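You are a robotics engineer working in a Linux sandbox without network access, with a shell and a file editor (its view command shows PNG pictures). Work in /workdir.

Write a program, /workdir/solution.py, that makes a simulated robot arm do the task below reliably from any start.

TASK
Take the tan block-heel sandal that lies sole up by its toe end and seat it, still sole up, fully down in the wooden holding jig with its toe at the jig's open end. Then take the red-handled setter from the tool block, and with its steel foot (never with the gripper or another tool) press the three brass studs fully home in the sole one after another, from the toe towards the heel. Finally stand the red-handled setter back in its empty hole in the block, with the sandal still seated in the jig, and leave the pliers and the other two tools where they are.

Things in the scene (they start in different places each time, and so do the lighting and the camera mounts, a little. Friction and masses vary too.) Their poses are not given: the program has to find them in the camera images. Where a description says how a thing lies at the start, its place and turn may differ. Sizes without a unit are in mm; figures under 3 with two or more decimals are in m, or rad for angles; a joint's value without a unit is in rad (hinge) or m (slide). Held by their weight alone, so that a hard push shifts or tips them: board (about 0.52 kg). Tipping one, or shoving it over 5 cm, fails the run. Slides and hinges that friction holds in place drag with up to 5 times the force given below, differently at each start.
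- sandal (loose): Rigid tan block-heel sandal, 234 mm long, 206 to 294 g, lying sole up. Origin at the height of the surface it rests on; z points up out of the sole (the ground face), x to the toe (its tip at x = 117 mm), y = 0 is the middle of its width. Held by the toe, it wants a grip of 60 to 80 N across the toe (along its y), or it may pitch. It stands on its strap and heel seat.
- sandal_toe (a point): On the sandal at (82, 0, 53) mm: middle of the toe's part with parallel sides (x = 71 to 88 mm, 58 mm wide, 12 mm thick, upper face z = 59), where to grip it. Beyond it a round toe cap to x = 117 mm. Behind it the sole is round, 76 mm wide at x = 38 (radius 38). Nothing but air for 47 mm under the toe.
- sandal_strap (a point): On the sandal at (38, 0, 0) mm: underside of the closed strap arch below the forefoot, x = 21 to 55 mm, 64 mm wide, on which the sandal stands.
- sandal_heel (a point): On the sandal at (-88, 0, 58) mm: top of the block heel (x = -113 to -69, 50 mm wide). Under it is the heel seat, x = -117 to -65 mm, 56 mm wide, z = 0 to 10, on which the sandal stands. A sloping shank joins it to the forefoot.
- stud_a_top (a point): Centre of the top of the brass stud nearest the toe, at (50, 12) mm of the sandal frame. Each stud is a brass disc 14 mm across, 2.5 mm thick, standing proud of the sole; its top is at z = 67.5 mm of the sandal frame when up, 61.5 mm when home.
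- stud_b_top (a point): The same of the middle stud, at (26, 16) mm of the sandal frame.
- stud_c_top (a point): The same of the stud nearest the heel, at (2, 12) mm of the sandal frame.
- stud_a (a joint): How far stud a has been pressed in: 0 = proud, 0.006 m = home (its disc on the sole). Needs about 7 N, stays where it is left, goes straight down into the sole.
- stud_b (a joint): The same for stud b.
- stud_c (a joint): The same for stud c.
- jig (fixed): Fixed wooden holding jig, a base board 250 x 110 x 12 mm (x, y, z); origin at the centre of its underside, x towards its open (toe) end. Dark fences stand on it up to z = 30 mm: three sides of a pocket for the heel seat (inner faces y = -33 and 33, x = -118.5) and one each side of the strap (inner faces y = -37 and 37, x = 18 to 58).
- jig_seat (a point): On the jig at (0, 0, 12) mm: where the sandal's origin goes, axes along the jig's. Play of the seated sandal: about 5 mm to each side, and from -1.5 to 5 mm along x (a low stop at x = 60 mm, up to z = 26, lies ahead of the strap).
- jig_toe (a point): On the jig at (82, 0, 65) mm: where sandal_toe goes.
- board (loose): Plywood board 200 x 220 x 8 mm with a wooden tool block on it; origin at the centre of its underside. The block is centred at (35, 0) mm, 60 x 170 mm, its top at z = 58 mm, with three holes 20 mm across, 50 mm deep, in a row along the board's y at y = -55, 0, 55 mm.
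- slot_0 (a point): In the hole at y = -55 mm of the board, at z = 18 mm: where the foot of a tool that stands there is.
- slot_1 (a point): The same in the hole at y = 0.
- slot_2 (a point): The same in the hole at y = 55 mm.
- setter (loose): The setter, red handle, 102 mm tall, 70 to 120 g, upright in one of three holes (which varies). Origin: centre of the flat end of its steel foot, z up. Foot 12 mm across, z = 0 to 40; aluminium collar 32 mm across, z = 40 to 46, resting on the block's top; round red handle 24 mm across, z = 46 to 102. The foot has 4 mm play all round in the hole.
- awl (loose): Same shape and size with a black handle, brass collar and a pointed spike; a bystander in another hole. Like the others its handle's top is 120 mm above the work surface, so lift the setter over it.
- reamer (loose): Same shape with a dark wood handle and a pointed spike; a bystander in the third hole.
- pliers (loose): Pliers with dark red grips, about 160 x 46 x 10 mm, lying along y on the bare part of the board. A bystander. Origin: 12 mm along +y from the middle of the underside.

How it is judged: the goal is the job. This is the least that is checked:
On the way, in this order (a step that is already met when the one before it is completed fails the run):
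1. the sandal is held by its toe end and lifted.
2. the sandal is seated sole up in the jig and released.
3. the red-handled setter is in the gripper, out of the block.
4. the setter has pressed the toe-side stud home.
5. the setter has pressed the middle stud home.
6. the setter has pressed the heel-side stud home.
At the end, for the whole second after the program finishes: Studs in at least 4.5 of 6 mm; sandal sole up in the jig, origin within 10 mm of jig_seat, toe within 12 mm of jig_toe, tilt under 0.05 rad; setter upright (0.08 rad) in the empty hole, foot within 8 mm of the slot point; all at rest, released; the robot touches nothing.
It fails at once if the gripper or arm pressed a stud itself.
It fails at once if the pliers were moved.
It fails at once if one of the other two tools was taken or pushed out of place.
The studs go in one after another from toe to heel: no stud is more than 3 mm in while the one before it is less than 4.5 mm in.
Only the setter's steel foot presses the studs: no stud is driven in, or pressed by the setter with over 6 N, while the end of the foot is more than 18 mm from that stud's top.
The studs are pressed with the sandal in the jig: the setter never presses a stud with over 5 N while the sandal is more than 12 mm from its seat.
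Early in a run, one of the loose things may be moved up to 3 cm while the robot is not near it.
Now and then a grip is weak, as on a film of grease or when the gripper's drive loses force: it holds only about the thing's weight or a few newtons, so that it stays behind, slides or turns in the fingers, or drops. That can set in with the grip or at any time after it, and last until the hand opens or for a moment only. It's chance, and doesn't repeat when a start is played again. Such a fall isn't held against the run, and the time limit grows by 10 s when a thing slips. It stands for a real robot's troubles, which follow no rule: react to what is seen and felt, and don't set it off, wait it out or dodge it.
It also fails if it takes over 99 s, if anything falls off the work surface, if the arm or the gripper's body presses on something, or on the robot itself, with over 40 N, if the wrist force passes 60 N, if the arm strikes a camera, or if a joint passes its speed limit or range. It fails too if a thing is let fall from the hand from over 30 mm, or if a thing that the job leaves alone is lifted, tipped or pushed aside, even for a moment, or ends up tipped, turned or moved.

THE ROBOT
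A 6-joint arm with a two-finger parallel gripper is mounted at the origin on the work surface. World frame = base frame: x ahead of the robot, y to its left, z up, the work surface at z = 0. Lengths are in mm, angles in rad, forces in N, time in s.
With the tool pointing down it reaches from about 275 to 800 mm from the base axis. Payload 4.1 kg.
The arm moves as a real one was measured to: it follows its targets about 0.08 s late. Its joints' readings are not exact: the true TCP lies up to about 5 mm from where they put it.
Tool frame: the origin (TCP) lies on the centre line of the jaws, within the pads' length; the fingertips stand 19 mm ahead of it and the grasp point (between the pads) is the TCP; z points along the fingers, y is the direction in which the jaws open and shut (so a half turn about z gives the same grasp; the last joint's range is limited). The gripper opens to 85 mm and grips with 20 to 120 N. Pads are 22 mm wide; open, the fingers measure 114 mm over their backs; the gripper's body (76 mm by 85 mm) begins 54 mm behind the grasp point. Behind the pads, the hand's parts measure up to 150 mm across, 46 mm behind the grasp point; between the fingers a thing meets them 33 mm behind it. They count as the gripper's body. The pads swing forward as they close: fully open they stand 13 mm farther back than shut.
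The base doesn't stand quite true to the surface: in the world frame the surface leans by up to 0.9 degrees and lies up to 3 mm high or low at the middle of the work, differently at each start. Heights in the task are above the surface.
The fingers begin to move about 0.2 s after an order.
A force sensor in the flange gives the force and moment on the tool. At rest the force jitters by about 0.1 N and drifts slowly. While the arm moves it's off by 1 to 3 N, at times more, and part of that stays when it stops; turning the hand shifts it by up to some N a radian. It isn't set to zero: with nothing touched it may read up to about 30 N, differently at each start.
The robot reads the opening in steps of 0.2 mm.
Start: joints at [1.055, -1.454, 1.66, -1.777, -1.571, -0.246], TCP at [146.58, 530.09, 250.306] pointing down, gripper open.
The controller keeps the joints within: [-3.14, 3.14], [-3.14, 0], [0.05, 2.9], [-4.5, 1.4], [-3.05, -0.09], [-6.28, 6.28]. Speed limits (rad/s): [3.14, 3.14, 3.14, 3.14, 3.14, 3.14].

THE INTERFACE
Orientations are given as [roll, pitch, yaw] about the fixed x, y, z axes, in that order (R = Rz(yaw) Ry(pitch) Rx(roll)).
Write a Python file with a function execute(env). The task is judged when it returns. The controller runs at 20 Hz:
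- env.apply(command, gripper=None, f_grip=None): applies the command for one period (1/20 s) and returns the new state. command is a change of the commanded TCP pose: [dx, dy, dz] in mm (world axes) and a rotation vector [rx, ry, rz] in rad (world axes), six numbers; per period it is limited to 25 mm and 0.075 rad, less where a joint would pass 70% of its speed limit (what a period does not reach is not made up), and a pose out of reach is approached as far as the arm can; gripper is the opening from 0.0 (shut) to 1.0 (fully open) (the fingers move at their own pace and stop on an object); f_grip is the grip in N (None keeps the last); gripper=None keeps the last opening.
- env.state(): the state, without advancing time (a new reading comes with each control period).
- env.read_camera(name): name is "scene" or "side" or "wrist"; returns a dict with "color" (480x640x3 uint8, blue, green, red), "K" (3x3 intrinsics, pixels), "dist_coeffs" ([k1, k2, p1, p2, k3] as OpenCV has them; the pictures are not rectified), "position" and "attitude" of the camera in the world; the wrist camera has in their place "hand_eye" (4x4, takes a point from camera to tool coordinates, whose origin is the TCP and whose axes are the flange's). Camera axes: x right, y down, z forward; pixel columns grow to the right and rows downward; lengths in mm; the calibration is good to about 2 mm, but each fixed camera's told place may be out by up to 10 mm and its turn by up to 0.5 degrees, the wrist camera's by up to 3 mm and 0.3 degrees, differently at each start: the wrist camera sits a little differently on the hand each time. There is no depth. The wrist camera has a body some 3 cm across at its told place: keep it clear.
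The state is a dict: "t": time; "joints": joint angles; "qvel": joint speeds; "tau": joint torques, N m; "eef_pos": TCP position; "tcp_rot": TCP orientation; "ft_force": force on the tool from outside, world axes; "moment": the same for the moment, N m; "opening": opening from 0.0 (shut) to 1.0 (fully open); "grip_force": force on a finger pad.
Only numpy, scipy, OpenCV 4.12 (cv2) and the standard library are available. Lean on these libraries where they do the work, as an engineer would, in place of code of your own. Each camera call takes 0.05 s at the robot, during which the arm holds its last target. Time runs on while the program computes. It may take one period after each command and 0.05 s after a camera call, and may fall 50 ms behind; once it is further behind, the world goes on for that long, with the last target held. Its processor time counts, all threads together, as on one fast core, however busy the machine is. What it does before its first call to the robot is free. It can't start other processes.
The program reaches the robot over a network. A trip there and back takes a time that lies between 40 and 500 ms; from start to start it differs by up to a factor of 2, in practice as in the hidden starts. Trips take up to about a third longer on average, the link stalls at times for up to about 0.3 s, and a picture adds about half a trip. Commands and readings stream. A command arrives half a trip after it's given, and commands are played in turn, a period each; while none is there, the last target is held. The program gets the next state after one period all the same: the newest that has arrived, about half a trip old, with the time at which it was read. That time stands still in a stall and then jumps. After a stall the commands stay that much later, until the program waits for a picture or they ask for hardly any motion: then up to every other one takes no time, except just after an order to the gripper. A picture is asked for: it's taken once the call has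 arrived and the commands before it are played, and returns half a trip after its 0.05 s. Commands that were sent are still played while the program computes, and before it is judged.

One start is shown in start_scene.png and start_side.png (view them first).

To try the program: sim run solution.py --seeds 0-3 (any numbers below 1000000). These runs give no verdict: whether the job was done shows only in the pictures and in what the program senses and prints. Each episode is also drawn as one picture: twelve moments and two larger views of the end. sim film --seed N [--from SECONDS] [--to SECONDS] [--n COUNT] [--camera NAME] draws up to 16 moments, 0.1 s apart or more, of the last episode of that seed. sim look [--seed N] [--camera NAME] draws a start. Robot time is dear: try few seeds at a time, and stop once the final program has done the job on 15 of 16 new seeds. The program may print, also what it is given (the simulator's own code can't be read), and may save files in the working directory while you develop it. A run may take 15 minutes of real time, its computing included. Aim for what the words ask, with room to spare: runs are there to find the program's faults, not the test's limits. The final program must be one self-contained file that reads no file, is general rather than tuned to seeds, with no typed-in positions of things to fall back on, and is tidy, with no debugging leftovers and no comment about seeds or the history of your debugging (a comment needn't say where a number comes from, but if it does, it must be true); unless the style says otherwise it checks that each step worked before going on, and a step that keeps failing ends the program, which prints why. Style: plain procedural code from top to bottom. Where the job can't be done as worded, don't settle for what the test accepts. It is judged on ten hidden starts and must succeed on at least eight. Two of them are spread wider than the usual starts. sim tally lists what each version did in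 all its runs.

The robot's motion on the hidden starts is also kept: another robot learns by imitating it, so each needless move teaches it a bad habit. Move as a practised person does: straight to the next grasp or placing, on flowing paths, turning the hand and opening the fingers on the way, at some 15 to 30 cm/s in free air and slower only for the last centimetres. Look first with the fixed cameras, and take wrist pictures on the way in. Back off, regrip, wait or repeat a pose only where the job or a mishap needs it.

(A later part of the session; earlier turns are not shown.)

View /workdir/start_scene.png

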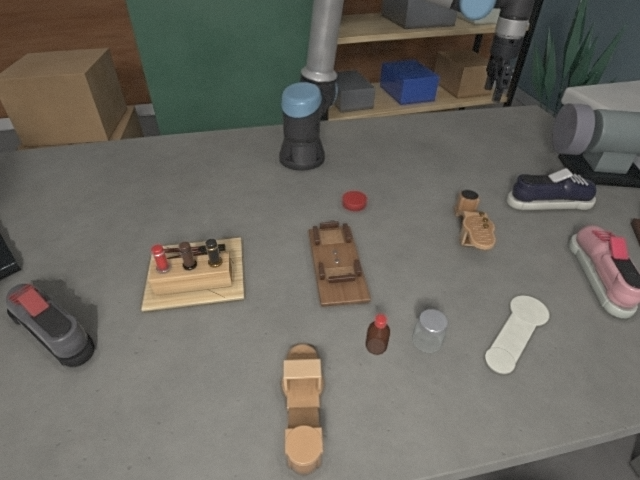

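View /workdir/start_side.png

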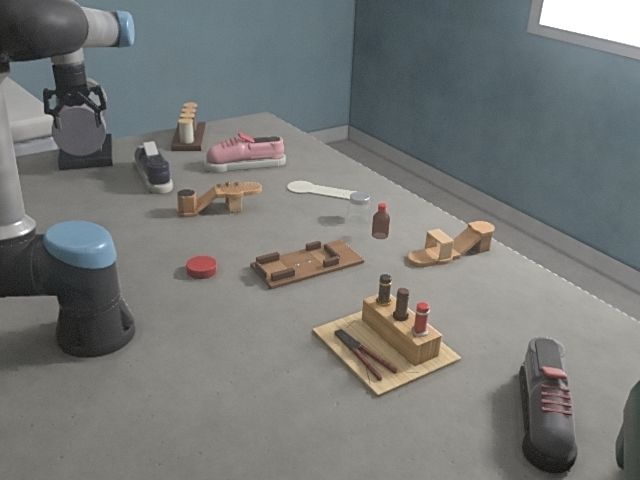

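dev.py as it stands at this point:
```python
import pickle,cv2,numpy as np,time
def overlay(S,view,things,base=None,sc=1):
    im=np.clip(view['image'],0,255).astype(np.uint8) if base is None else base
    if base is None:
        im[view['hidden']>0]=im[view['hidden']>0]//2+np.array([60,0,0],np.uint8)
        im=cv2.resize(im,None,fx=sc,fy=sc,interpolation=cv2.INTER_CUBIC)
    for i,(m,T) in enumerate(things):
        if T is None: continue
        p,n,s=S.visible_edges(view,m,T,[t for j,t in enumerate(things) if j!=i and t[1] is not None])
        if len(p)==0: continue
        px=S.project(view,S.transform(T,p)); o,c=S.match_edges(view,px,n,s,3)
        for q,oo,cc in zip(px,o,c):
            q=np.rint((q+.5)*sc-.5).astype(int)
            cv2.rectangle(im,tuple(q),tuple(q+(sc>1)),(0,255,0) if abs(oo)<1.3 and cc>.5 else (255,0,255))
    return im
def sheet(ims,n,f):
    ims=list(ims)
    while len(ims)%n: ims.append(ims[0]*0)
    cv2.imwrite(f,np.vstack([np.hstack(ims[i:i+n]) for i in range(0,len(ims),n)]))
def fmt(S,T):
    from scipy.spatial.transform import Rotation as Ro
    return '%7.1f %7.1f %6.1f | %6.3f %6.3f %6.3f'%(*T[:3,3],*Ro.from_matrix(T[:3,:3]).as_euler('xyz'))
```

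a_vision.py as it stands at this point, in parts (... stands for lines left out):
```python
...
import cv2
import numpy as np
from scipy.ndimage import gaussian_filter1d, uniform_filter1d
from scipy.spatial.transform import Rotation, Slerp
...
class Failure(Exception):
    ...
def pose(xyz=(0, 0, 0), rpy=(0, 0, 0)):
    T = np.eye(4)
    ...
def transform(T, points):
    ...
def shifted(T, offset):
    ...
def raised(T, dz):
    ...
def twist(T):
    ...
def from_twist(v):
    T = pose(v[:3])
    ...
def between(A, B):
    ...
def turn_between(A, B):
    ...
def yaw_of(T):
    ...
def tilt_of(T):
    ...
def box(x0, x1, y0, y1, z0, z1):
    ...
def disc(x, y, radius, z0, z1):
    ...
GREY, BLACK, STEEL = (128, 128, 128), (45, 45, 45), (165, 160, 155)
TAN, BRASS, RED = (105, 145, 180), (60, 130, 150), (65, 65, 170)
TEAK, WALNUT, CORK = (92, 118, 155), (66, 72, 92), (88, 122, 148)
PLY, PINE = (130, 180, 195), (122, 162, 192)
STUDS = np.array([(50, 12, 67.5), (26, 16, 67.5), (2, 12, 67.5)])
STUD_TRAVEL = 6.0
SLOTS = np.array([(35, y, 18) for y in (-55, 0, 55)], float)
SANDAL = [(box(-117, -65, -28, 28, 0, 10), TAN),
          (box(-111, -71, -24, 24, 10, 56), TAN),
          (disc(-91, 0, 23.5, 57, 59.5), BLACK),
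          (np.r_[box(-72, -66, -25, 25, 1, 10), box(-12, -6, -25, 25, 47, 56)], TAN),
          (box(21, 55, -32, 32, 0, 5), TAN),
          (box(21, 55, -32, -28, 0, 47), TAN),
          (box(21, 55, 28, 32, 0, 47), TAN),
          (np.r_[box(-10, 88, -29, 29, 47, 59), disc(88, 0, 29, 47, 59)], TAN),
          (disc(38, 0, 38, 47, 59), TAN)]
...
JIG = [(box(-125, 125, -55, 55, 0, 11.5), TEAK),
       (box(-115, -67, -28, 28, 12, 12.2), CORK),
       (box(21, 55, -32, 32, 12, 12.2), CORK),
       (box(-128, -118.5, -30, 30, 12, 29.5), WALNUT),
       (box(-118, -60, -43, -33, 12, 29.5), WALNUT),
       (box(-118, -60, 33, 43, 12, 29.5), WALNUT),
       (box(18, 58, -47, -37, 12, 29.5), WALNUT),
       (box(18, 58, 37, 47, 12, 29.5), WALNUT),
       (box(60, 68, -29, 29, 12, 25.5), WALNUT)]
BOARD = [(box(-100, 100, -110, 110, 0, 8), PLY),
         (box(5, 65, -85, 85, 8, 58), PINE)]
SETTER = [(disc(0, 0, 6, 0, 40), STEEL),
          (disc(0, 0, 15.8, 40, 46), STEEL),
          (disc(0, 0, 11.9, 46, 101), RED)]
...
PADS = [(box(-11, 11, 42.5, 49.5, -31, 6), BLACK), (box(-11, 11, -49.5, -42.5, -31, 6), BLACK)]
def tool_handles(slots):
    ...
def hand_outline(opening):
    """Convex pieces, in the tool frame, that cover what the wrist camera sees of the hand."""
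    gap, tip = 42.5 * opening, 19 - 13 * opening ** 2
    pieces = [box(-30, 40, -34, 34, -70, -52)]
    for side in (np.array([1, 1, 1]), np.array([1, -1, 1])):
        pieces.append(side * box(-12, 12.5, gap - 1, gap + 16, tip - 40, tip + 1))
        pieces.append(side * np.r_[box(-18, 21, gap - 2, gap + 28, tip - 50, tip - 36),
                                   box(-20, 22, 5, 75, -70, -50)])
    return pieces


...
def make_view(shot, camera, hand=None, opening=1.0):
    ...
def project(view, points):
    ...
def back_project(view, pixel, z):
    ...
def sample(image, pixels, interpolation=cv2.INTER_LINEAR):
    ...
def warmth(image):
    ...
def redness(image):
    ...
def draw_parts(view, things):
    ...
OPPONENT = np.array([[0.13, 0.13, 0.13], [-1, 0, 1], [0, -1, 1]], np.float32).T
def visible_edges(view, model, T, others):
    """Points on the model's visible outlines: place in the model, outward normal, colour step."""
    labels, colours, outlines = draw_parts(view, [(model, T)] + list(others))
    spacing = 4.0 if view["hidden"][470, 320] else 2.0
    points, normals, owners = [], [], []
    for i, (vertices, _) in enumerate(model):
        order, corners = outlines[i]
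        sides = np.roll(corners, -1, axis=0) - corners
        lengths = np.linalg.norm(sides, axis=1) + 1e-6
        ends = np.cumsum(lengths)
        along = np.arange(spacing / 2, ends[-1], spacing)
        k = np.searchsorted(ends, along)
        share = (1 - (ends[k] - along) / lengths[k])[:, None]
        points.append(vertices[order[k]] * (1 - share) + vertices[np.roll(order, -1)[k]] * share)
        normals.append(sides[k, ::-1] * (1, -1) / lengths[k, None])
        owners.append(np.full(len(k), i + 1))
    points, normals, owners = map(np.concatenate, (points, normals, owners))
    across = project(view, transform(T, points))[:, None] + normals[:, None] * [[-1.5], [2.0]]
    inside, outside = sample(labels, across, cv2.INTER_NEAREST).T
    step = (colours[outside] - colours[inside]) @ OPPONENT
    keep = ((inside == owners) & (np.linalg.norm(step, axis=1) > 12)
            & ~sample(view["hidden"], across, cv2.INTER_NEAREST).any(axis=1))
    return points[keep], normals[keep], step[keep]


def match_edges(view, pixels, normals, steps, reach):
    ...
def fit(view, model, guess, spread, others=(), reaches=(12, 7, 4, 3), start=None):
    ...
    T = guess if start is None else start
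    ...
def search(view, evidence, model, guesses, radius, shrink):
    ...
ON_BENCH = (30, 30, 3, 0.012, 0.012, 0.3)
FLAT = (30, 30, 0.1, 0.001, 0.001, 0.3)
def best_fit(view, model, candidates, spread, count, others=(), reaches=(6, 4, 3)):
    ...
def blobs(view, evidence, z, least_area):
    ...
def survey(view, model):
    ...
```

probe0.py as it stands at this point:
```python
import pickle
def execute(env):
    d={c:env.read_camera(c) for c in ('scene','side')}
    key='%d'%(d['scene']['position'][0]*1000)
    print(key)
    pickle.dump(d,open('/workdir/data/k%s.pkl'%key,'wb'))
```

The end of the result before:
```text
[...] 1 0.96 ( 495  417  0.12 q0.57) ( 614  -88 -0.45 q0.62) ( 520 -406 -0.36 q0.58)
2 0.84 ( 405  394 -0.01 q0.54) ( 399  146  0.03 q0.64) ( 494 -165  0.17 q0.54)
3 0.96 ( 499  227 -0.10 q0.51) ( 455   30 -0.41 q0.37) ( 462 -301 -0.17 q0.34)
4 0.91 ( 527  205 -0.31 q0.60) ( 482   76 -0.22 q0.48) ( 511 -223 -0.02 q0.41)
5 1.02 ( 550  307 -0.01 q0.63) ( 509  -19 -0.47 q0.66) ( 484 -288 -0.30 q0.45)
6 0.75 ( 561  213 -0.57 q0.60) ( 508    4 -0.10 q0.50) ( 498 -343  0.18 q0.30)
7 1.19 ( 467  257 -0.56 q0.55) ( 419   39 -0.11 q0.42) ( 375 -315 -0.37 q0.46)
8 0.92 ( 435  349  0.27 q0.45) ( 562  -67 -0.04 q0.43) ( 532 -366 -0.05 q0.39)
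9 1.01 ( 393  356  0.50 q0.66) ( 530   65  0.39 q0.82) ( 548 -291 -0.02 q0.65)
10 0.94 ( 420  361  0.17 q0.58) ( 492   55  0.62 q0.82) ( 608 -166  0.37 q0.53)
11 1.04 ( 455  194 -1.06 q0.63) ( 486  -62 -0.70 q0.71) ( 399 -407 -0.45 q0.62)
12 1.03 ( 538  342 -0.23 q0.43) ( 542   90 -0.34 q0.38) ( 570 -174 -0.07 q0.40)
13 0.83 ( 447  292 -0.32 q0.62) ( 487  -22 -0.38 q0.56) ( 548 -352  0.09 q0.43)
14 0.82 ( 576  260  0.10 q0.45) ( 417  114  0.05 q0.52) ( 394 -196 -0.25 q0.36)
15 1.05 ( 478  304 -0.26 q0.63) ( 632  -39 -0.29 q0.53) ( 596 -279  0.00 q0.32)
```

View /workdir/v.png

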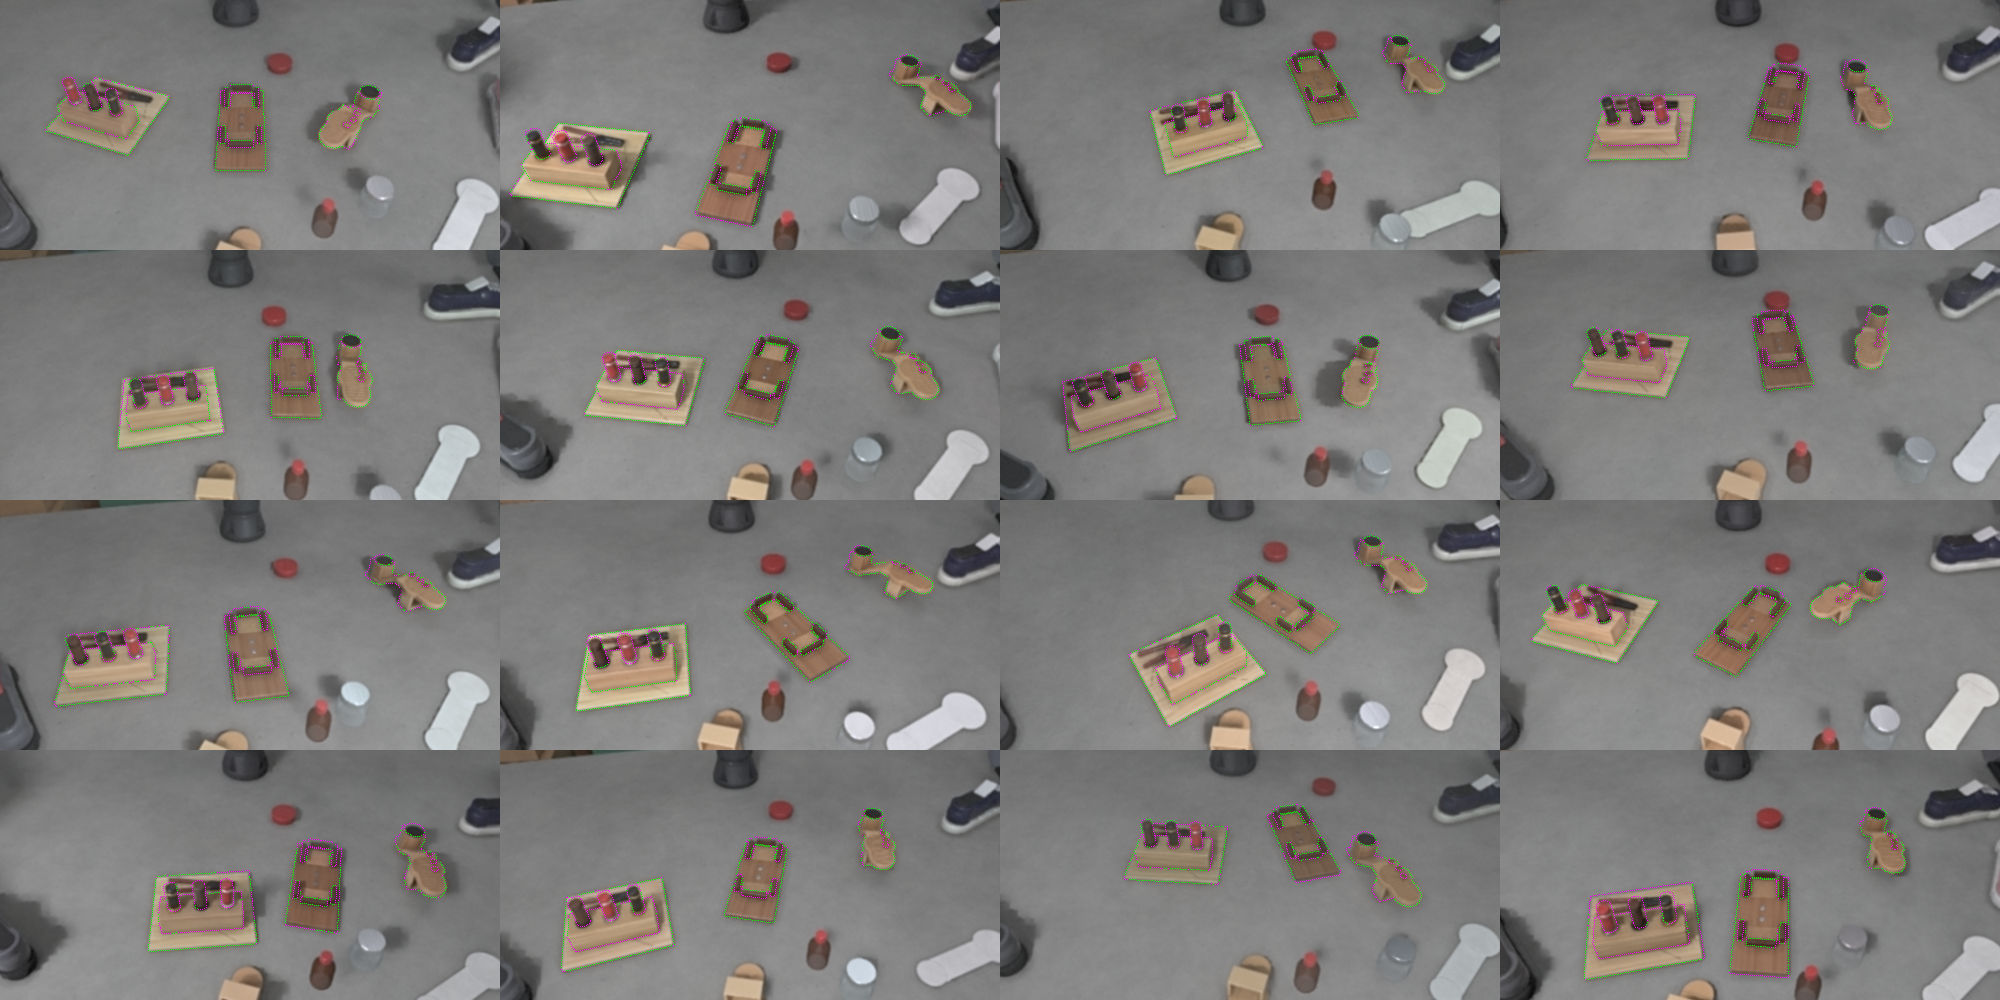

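```bash
cd /workdir; cat > t5.py <<'E'
from dev import *
import a_vision as S
np.set_printoptions(precision=3,suppress=True)
pics,log=pickle.load(open('data/p1.pkl','rb'))
D={p[0]:p for p in pics}
def calib(sh):
    v=S.make_view(sh,sh['hand_eye'])
    v['hidden'][345:]=1
    T,q=S.fit(v,S.PADS,np.eye(4),(2,2,2,.002,.002,.003),reaches=(16,8,4,3,3))
    return T,q,v
ims=[]
for n in ('start','s1','b1','b3'):
    T,q,v=calib(D[n][1]); print(n,S.twist(T),q)
ims.append(overlay(S,v,[(S.PADS,T)]))
T0=calib(D['start'][1])[0]
for C in (np.eye(4),np.linalg.inv(T0)):
  print()
  for n,m,g in [(n,S.SANDAL,S.pose((527,205,0),(0,0,-.31))) for n in('s1','s2','s3')]+[(n,S.JIG,S.pose((482,76,0),(0,0,-.22))) for n in('s1','s2','j1','j2')]+[(n,S.BOARD+S.tool_handles(S.SLOTS),S.pose((511,-223,0),(0,0,-.02))) for n in('b1','b2','b3')]:
    _,sh,st=D[n]; H=S.pose(st['eef_pos'],st['tcp_rot'])
    t=time.process_time()
    v=S.make_view(sh,H@C@sh['hand_eye'],H,1.)
    ev=S.warmth(v['image']); ev[v['hidden']>0]=.3
    c=S.search(v,ev,m,[g@S.pose(rpy=(0,0,a)) for a in np.linspace(-.3,.3,7)],120,6)
    T,q=S.best_fit(v,m,c,S.ON_BENCH,1,reaches=(12,7,4,3,3))
    print(n,fmt(S,T),'%.2f %.2f'%(q,c[0][0]),'%.3f'%(time.process_time()-t))
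    if C[0,3]!=0: ims.append(overlay(S,v,[(m,T)]))
sheet(ims,3,'v.png')
E
OMP_NUM_THREADS=1 python3 t5.py
```

View /workdir/v.png

```text
start [-0.957  1.34   0.724  0.    -0.    -0.   ] 0.6436515
s1 [-0.099  2.025  0.217 -0.    -0.    -0.   ] 0.23228446
b1 [-0.991  1.385  0.881  0.    -0.    -0.   ] 0.63647145
b3 [-1.371  1.286  1.286  0.    -0.    -0.   ] 0.5711161

s1   560.2   194.3   -0.2 | -0.000 -0.001 -0.298 0.77 0.53 0.099
s2   559.7   194.9   -1.0 | -0.000 -0.001 -0.299 0.69 0.58 0.093
s3   562.6   193.6   -2.6 |  0.001 -0.000 -0.292 0.36 0.61 0.098
s1   497.3    73.9   -4.5 |  0.008  0.007 -0.214 0.52 0.53 0.084
s2   498.3    73.9   -4.0 |  0.007 -0.007 -0.215 0.46 0.57 0.083
j1   497.9    76.0   -1.3 |  0.001  0.002 -0.212 0.50 0.49 0.084
j2   499.6    76.2   -1.8 | -0.001  0.003 -0.212 0.50 0.56 0.088
b1   527.0  -219.3    0.1 | -0.004 -0.000 -0.003 0.42 0.67 0.078
b2   526.8  -219.4   -0.8 | -0.005 -0.000 -0.001 0.38 0.59 0.084
b3   529.5  -220.4    1.9 | -0.000 -0.009 -0.000 0.34 0.68 0.078

s1   561.5   195.3    0.4 | -0.000 -0.002 -0.299 0.75 0.54 0.086
s2   561.1   195.8   -0.3 | -0.001 -0.002 -0.299 0.69 0.58 0.098
s3   561.6   194.9   -1.9 |  0.001  0.000 -0.293 0.36 0.63 0.088
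s1   498.5    74.8   -4.0 |  0.008  0.007 -0.214 0.52 0.53 0.092
s2   499.6    74.7   -3.7 |  0.007 -0.006 -0.215 0.45 0.58 0.081
j1   499.2    77.2   -0.7 |  0.001  0.001 -0.213 0.50 0.48 0.070
j2   500.8    77.3   -1.1 | -0.001  0.003 -0.212 0.50 0.59 0.082
b1   528.3  -220.3    0.8 | -0.004  0.000 -0.003 0.42 0.67 0.058
b2   528.2  -220.3   -0.2 | -0.005  0.000 -0.002 0.37 0.60 0.072
b3   530.4  -219.0    2.6 |  0.000 -0.008 -0.001 0.35 0.69 0.061
```

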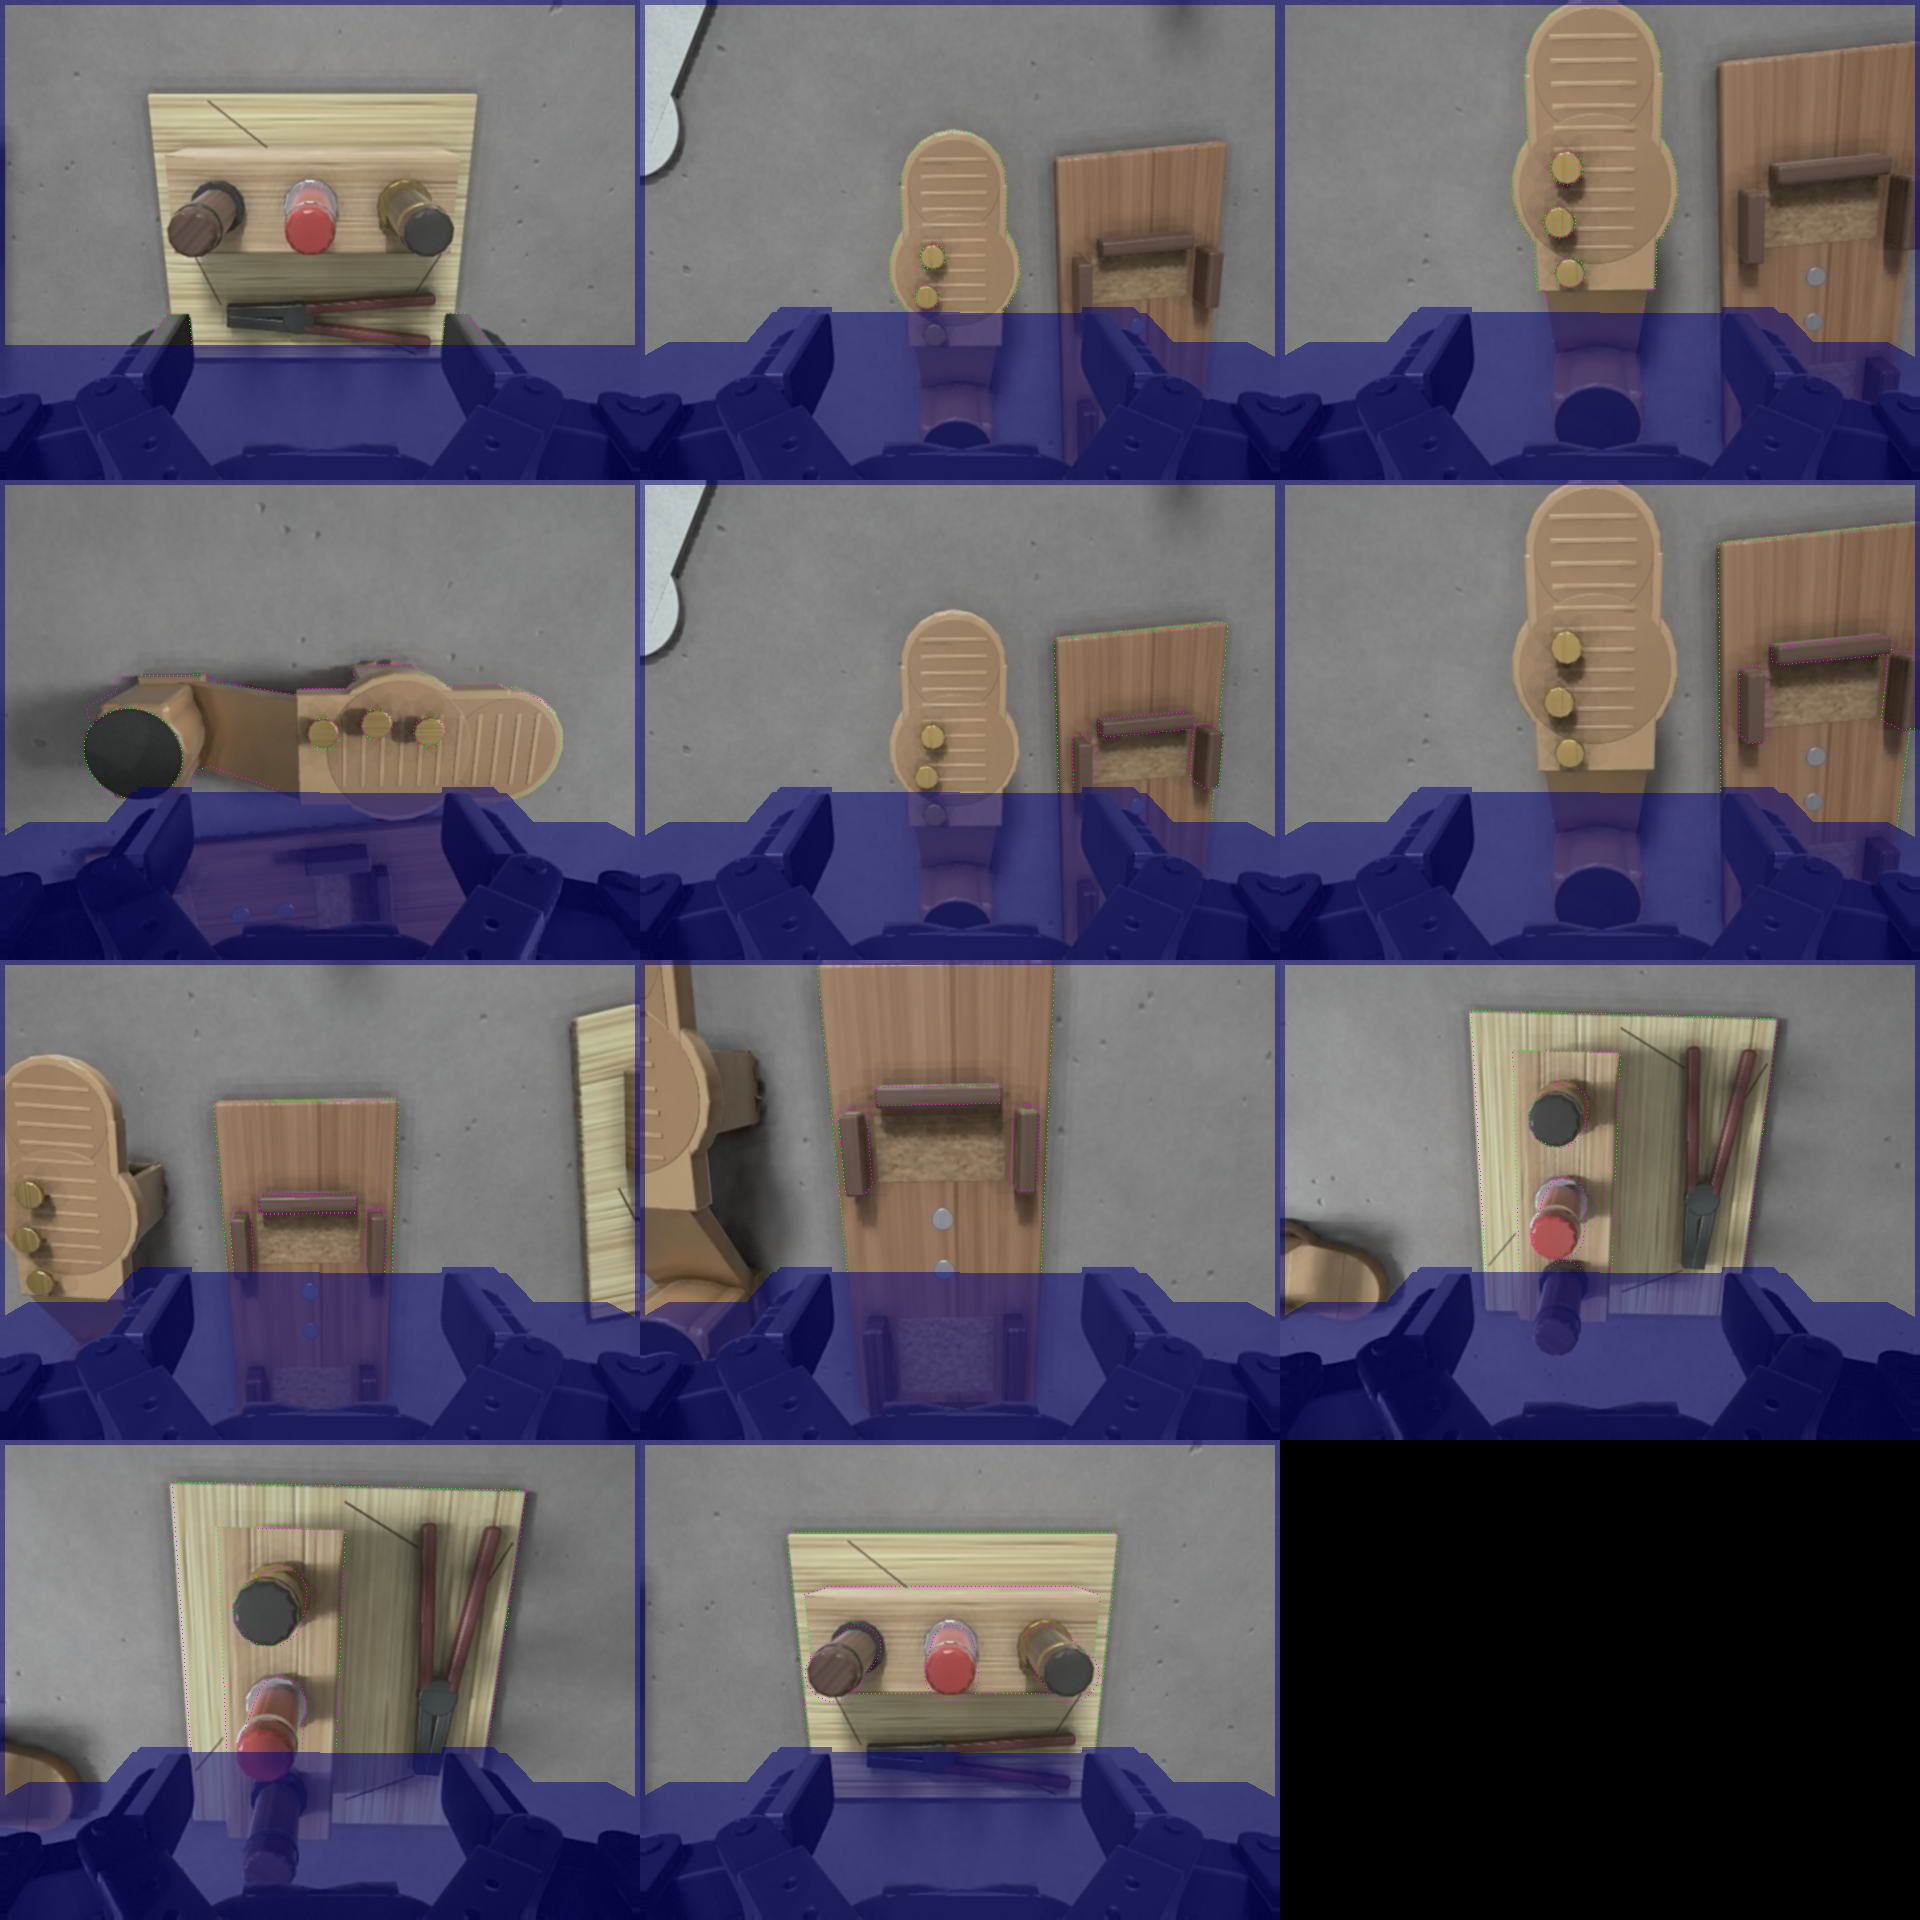

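```bash
cd /workdir; cat > t6.py <<'E'
from dev import *
import a_vision as S
np.set_printoptions(precision=3,suppress=True,linewidth=200)
pics,log=pickle.load(open('data/p1.pkl','rb'))
for n,_,s in pics:
    R=S.pose(rpy=s['tcp_rot'])[:3,:3]
    print(n,s['tcp_rot'][2].round(2),s['joints'][5].round(2),s['ft_force'],s['moment'],R.T@s['ft_force'],R.T@s['moment'])
E
python3 t6.py
```

```text
start 1.3 -0.25 [-10.979  -1.059  -3.188] [-0.004  0.345 -0.128] [ -3.947 -10.299   3.188] [ 0.332 -0.096  0.128]
s1 -0.31 0.38 [-9.518  6.232 -2.941] [ 0.193  0.233 -0.098] [-10.965  -3.031   2.941] [ 0.113 -0.281  0.098]
s1b -0.31 0.38 [-9.101  6.17  -2.962] [ 0.192  0.237 -0.1  ] [-10.55   -3.099   2.962] [ 0.111 -0.285  0.1  ]
s2 -0.31 0.42 [-8.44   6.033 -2.876] [ 0.197  0.22  -0.107] [-9.878 -3.171  2.876] [ 0.12  -0.269  0.107]
s3 1.26 -1.15 [-10.679  -0.741  -3.751] [ 0.019  0.321 -0.122] [-3.973 -9.94   3.751] [ 0.311 -0.08   0.122]
j1 -0.23 0.09 [-9.003  6.096 -2.987] [ 0.195  0.219 -0.113] [-10.156  -3.883   2.987] [ 0.14  -0.258  0.113]
j2 -0.23 0.1 [-9.43   6.146 -2.874] [ 0.198  0.246 -0.111] [-10.582  -3.835   2.874] [ 0.136 -0.285  0.111]
b1 -1.55 0.93 [-3.059  6.167 -3.352] [ 0.144  0.065 -0.016] [-6.23   2.93   3.352] [-0.062 -0.146  0.016]
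b2 -1.55 0.93 [-2.89   5.867 -2.766] [ 0.141  0.049 -0.017] [-5.926  2.767  2.766] [-0.046 -0.142  0.017]
b3 -0.0 -0.61 [-10.496   4.904  -3.242] [ 0.161  0.277 -0.121] [-10.496  -4.904   3.242] [ 0.161 -0.277  0.121]
```

```bash
cd /workdir; python3 - <<'E'
s=open('a_vision.py').read()
s=s.replace("pieces = [box(-30, 40, -34, 34, -70, -52)]","pieces = [box(-30, 13, -34, 34, -70, -52)]")
s=s.replace("""np.r_[box(-18, 21, gap - 2, gap + 28, tip - 50, tip - 36),
                                   box(-20, 22, 5, 75, -70, -50)])""","""np.r_[box(-14, 15, gap - 2, gap + 22, tip - 50, tip - 36),
                                   box(-14, 14, 12, 75, -70, -52)])""")
s=s.replace("""    spacing = 4.0 if view["hidden"][470, 320] else 2.0
""","""    spacing = 3.0
""")
open('a_vision.py','w').write(s)
E
cat > b_probe.py <<'E'


DOWN = pose(rpy=(np.pi, 0, 0))
def step(robot, T=None, gripper=None, force=None):
    T = robot["target"] if T is None else T
    turn = Rotation.from_matrix(T[:3, :3] @ robot["target"][:3, :3].T).as_rotvec()
    robot["state"] = robot["env"].apply(np.r_[T[:3, 3] - robot["target"][:3, 3], turn], gripper, force)
    robot["target"] = T
    return robot["state"]

def plan(start, legs, blend=0.3):
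    poses, times = [start], [0.0]
    for T, speed in legs:
        times.append(times[-1] + max(np.linalg.norm(T[:3, 3] - poses[-1][:3, 3]) / speed, turn_between(poses[-1], T) / 1.2, 0.01))
        poses.append(T)
    poses = np.array(poses)
    t = np.arange(-blend, times[-1] + blend + 0.05, 0.01).clip(0, times[-1])
    turns = Rotation.from_matrix(poses[:, :3, :3] @ start[:3, :3].T).as_rotvec()
    path = np.array([np.interp(t, times, column) for column in np.c_[poses[:, :3, 3], turns].T]).T
    for width in (blend, blend / 2):
        path = uniform_filter1d(path, int(width * 100) | 1, axis=0, mode="nearest")
    moving = np.flatnonzero(np.abs(np.diff(path, axis=0)).max(axis=1) > 1e-7)
    if not len(moving): return []
    path = np.r_[path[moving[0] + 5:moving[-1]:5], path[-1:]]
    return [from_twist(v) @ np.block([[start[:3, :3], np.zeros((3, 1))], [0, 0, 0, 1]]) for v in path]

def move(robot, legs, gripper=None, blend=.3):
    for i,T in enumerate(plan(robot["target"], legs, blend)):
        step(robot, T, gripper if i==0 else None)

def look(robot):
    shot = robot["env"].read_camera("wrist")
    s = robot["state"] = robot["env"].state()
    hand = pose(s["eef_pos"], s["tcp_rot"])
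    return make_view(shot, hand @ robot["mount"], hand, s["opening"])

def locate(view, model, guess):
    ev = warmth(view["image"]); ev[view["hidden"] > 0] = .3
    c = search(view, ev, model, [guess @ pose(rpy=(0, 0, a)) for a in np.linspace(-.4, .4, 9)], 140, 6)
    return best_fit(view, model, c, ON_BENCH, 1, reaches=(12, 7, 4, 3, 3))

def wait(robot,n,**k):
    for i in range(n):
        step(robot,**(k if i==0 else {}))

def execute(env):
    s = env.state()
    robot = {"env": env, "state": s, "target": pose(s["eef_pos"], s["tcp_rot"])}
    shot = env.read_camera("scene")
    v = make_view(shot, pose(shot["position"], shot["attitude"]))
    BM = BOARD + tool_handles(SLOTS)
    sandal, jig, board = [survey(v, m)[0] for m in (SANDAL, JIG, BM)]
    k = int(np.argmax(redness(sample(v["image"], project(v, transform(board, SLOTS + (0, 0, 90)))[None])[0])))
    shot = env.read_camera("wrist")
    v = make_view(shot, shot["hand_eye"]); v["hidden"][345:] = 1
    T, q = fit(v, PADS, np.eye(4), (2, 2, 2, .002, .002, .003), reaches=(16, 8, 4, 3, 3))
    print("mount", twist(T)[:3].round(2), q)
    robot["mount"] = np.linalg.inv(T) @ shot["hand_eye"]
    move(robot, [(sandal @ pose((55, 0, 150)) @ DOWN, 280)])
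    old=sandal
    sandal, q = locate(look(robot), SANDAL, sandal); print("sandal", twist(sandal).round(3), q, (sandal-old)[:3,3].round())
    G = pose((82, 0, 51)) @ DOWN
    move(robot, [(raised(sandal @ G, 35), 200), (sandal @ G, 100)])
    wait(robot, 24, gripper=0., force=75); look(robot)
    move(robot, [(raised(sandal @ G, 45), 130), (raised(jig @ G, 55), 250)])
    v = look(robot)
    held = sandal @ np.linalg.inv(sandal @ G); held = robot["target"] @ np.linalg.inv(G)
    ev = warmth(v["image"]); ev[v["hidden"] > 0] = .3
    old=jig
    jig, q = best_fit(v, JIG, search(v, ev, JIG, [jig], 80, 4), (30,30,3,.012,.012,.05), 1, [(SANDAL, held)], (16, 10, 6, 4, 3, 3))
    print("jig", twist(jig).round(3), q, (jig-old)[:3,3].round())
    board = shifted(board,(jig-old)[:3,3])
    seat = jig @ pose((1.75, 0, 12))
    move(robot, [(raised(seat @ G, 28), 150), (raised(seat @ G, 4), 70)])
    wait(robot, 5)
    f0 = robot["state"]["ft_force"][2]
    for i in range(40):
        if step(robot, raised(robot["target"], -.25))["ft_force"][2] - f0 > 6: break
    wait(robot, 8)
    wait(robot, 18, gripper=1.); look(robot)
    move(robot, [(raised(seat @ G, 100), 200)])
    sandal, q = fit(look(robot), SANDAL, seat, (5,5,3,.02,.02,.03), [(JIG, jig)]); print("seated", twist(between(jig, sandal)).round(3), q)
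    tool = board @ pose(SLOTS[k])
    Gs = min([pose((0, 0, 77), (0, 0, a)) @ DOWN for a in (np.pi / 2, -np.pi / 2)], key=lambda g: turn_between(robot["target"], tool @ g))
    move(robot, [(raised(tool @ Gs, 85), 280)], gripper=.6)
    v = look(robot); old=board
    board, q = locate(v, BM, board); print("board", twist(board).round(3), q, (board-old)[:3,3].round())
    tool, q = fit(v, SETTER, board @ pose(SLOTS[k]), (4,4,1,.01,.01,.001), [(BOARD + tool_handles(np.delete(SLOTS, k, 0)), board)])
    print("setter", twist(between(board @ pose(SLOTS[k]), tool)).round(3), q)
    move(robot, [(raised(tool @ Gs, 45), 200), (tool @ Gs, 100)])
    wait(robot, 24, gripper=0., force=100); look(robot)
    over = lambda p, dz: shifted(tool @ Gs, transform(sandal, p) - tool[:3, 3] + (0, 0, dz))
    move(robot, [(raised(tool @ Gs, 50), 130), (raised(tool @ Gs, 120), 250), (over(STUDS[0], 30), 250)])
    look(robot)
    for p in STUDS:
        move(robot, [(over(p, 5), 100)], blend=.2); wait(robot, 6)
        f0 = robot["state"]["ft_force"][2]
        for i in range(70):
            if step(robot, raised(robot["target"], -.25))["ft_force"][2] - f0 > 38: break
        move(robot, [(over(p, 8), 100)], blend=.2); look(robot)
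    move(robot, [(over(p, 60), 200), (raised(tool @ Gs, 120), 250)])
    look(robot)
    move(robot, [(raised(tool @ Gs, 50), 200), (raised(tool @ Gs, 1), 60)])
    wait(robot, 18, gripper=.6)
    move(robot, [(raised(tool @ Gs, 80), 200)]); look(robot)
E
cat > harness.py <<'E'


import pickle as _pk, traceback as _tb
_execute = execute
class _Rec:
    def __init__(s, env): s.env=env; s.log=[]; s.pics=[]; s.fits=[]; s.cmd=None
    def state(s): return s.env.state()
    def apply(s, c, gripper=None, f_grip=None):
        c, gripper, f_grip = _hook(s, np.array(c, float), gripper, f_grip)
        if s.cmd is None: s.cmd=np.array(s.env.state()['eef_pos'])
        s.cmd=s.cmd+c[:3]
        st=s.env.apply(c, gripper, f_grip); s.log.append((s.cmd,gripper,st)); return st
    def read_camera(s, n):
        im=s.env.read_camera(n); s.pics.append((n,im,s.env.state(),len(s.log))); return im
def _hook(s,c,g,f): return c,g,f
_fit=fit
def execute(env):
    global fit
    r=_Rec(env)
    def fit(view, model, guess, spread, others=(), *a, **k):
        T,q=_fit(view, model, guess, spread, others, *a, **k)
        r.fits.append((len(r.pics)-1,view['camera'],np.packbits(view['hidden']),model,guess,list(others),T,q)); return T,q
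    try: _execute(r)
    except Exception: print(_tb.format_exc())
    key='%d'%(r.pics[0][1]['position'][0]*1000); print('KEY',key)
    _pk.dump((r.pics,r.log,r.fits),open('/workdir/data/k%s.pkl'%key,'wb'))
E
cat > run.sh <<'E'
#!/bin/bash
# usage: run.sh body.py seeds [hook.py]
cd /workdir; cat a_vision.py $1 harness.py $3 > devrun.py; sim run devrun.py --seeds $2 > last.txt
python3 - <<'P'
import re,os
t=open('/workdir/last.txt').read()
for blk in re.split(r'(?m)^(?=seed \d+:)',t):
    m=re.match(r'seed (\d+):.*?KEY (\d+)',blk,re.S)
    if m: os.rename(f'/workdir/data/k{m[2]}.pkl',f'/workdir/data/run{m[1]}.pkl')
P
grep -v KEY last.txt
E
chmod +x run.sh
cat > show.py <<'E'
import sys
from dev import *
import a_vision as S
def load(s): return pickle.load(open(f'data/run{s}.pkl','rb'))
def pics_of(s,only=None):
    pics,log,fits=load(s); ims=[]
    for i,(n,sh,st,_) in enumerate(pics):
        if only is not None and i not in only and i-len(pics) not in only: continue
        fs=[f for f in fits if f[0]==i]
        if fs:
            v=S.make_view(sh,fs[0][1]); v['hidden']=np.unpackbits(fs[0][2]).reshape(480,640)
            im=overlay(S,v,[])
            best={}
            for f in fs:
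                k=len(f[3])
                if k not in best or f[7]>best[k][7]: best[k]=f
            for f in best.values():
                p,nn,ss=S.visible_edges(v,f[3],f[6],f[5])
                if not len(p): continue
                px=S.project(v,S.transform(f[6],p)); o,c=S.match_edges(v,px,nn,ss,3)
                for q,oo,cc in zip(px,o,c):
                    q=np.rint(q).astype(int); cv2.rectangle(im,tuple(q),tuple(q),(0,255,0) if abs(oo)<1.3 and cc>.5 else (255,0,255))
            txt=' '.join('%.2f'%f[7] for f in best.values())
        else: im=sh['color'].copy(); txt=''
        cv2.putText(im,'s%s #%d t=%.1f %s'%(s,i,st['t'],txt),(8,24),0,.6,(0,255,255),2); ims.append(im)
    return ims
def trace(s,t0,t1,k=1):
    np.set_printoptions(precision=2,suppress=True,linewidth=220,floatmode='fixed')
    for c,g,st in [l for l in load(s)[1] if t0<=l[2]['t']<=t1][::k]:
        print('%.2f'%st['t'],'cz %.2f'%c[2],st['eef_pos'],st['ft_force'],st['moment'],'o %.1f g %.0f'%(st['opening']*85,st['grip_force']),'' if g is None else g)
if __name__=='__main__':
    if sys.argv[1]=='t': trace(sys.argv[2],*map(float,sys.argv[3:5]),*map(int,sys.argv[5:]))
    else:
        only=list(map(int,sys.argv[2].split(','))) if len(sys.argv)>2 else None
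        ims=[im for s in sys.argv[1].split(',') for im in pics_of(s,only)]
        sheet(ims,3 if len(ims)<10 else 4,'v.png')
E
./run.sh b_probe.py 4; python3 show.py 4
```

View /workdir/v.png

```text
seed 4: ran (42.5 s, 0.18 s of it while the program computed)
  peaks (forces smoothed over 0.04 s; joint_speed as a share of its limit): {'wrist_N': 51.67, 'joint_speed': 0.26}
  printed:
    mount [-0.81  1.53  0.45] 0.5757848
    sandal [ 5.62387e+02  1.95557e+02 -5.46000e-01  2.00000e-03 -6.00000e-03
     -3.02000e-01] 0.70344204 [ 35. -10.  -1.]
    jig [ 4.98341e+02  7.66050e+01 -1.24900e+00  0.00000e+00  2.00000e-03
     -2.11000e-01] 0.74728036 [16.  0. -1.]
    seated [ 6.640e-01 -1.170e-01  1.305e+01  1.000e-03 -4.000e-03  8.000e-03] 0.69322044
    board [ 5.28233e+02 -2.20729e+02  1.76000e-01 -3.00000e-03  3.00000e-03
     -6.00000e-03] 0.36608222 [0. 2. 1.]
    setter [ 1.515e+00  1.296e+00 -5.800e-02  0.000e+00  1.000e-03 -0.000e+00] 0.35332766
seed 4 drawn, picture: /workdir/pics/film_20_4.png
1 run
```

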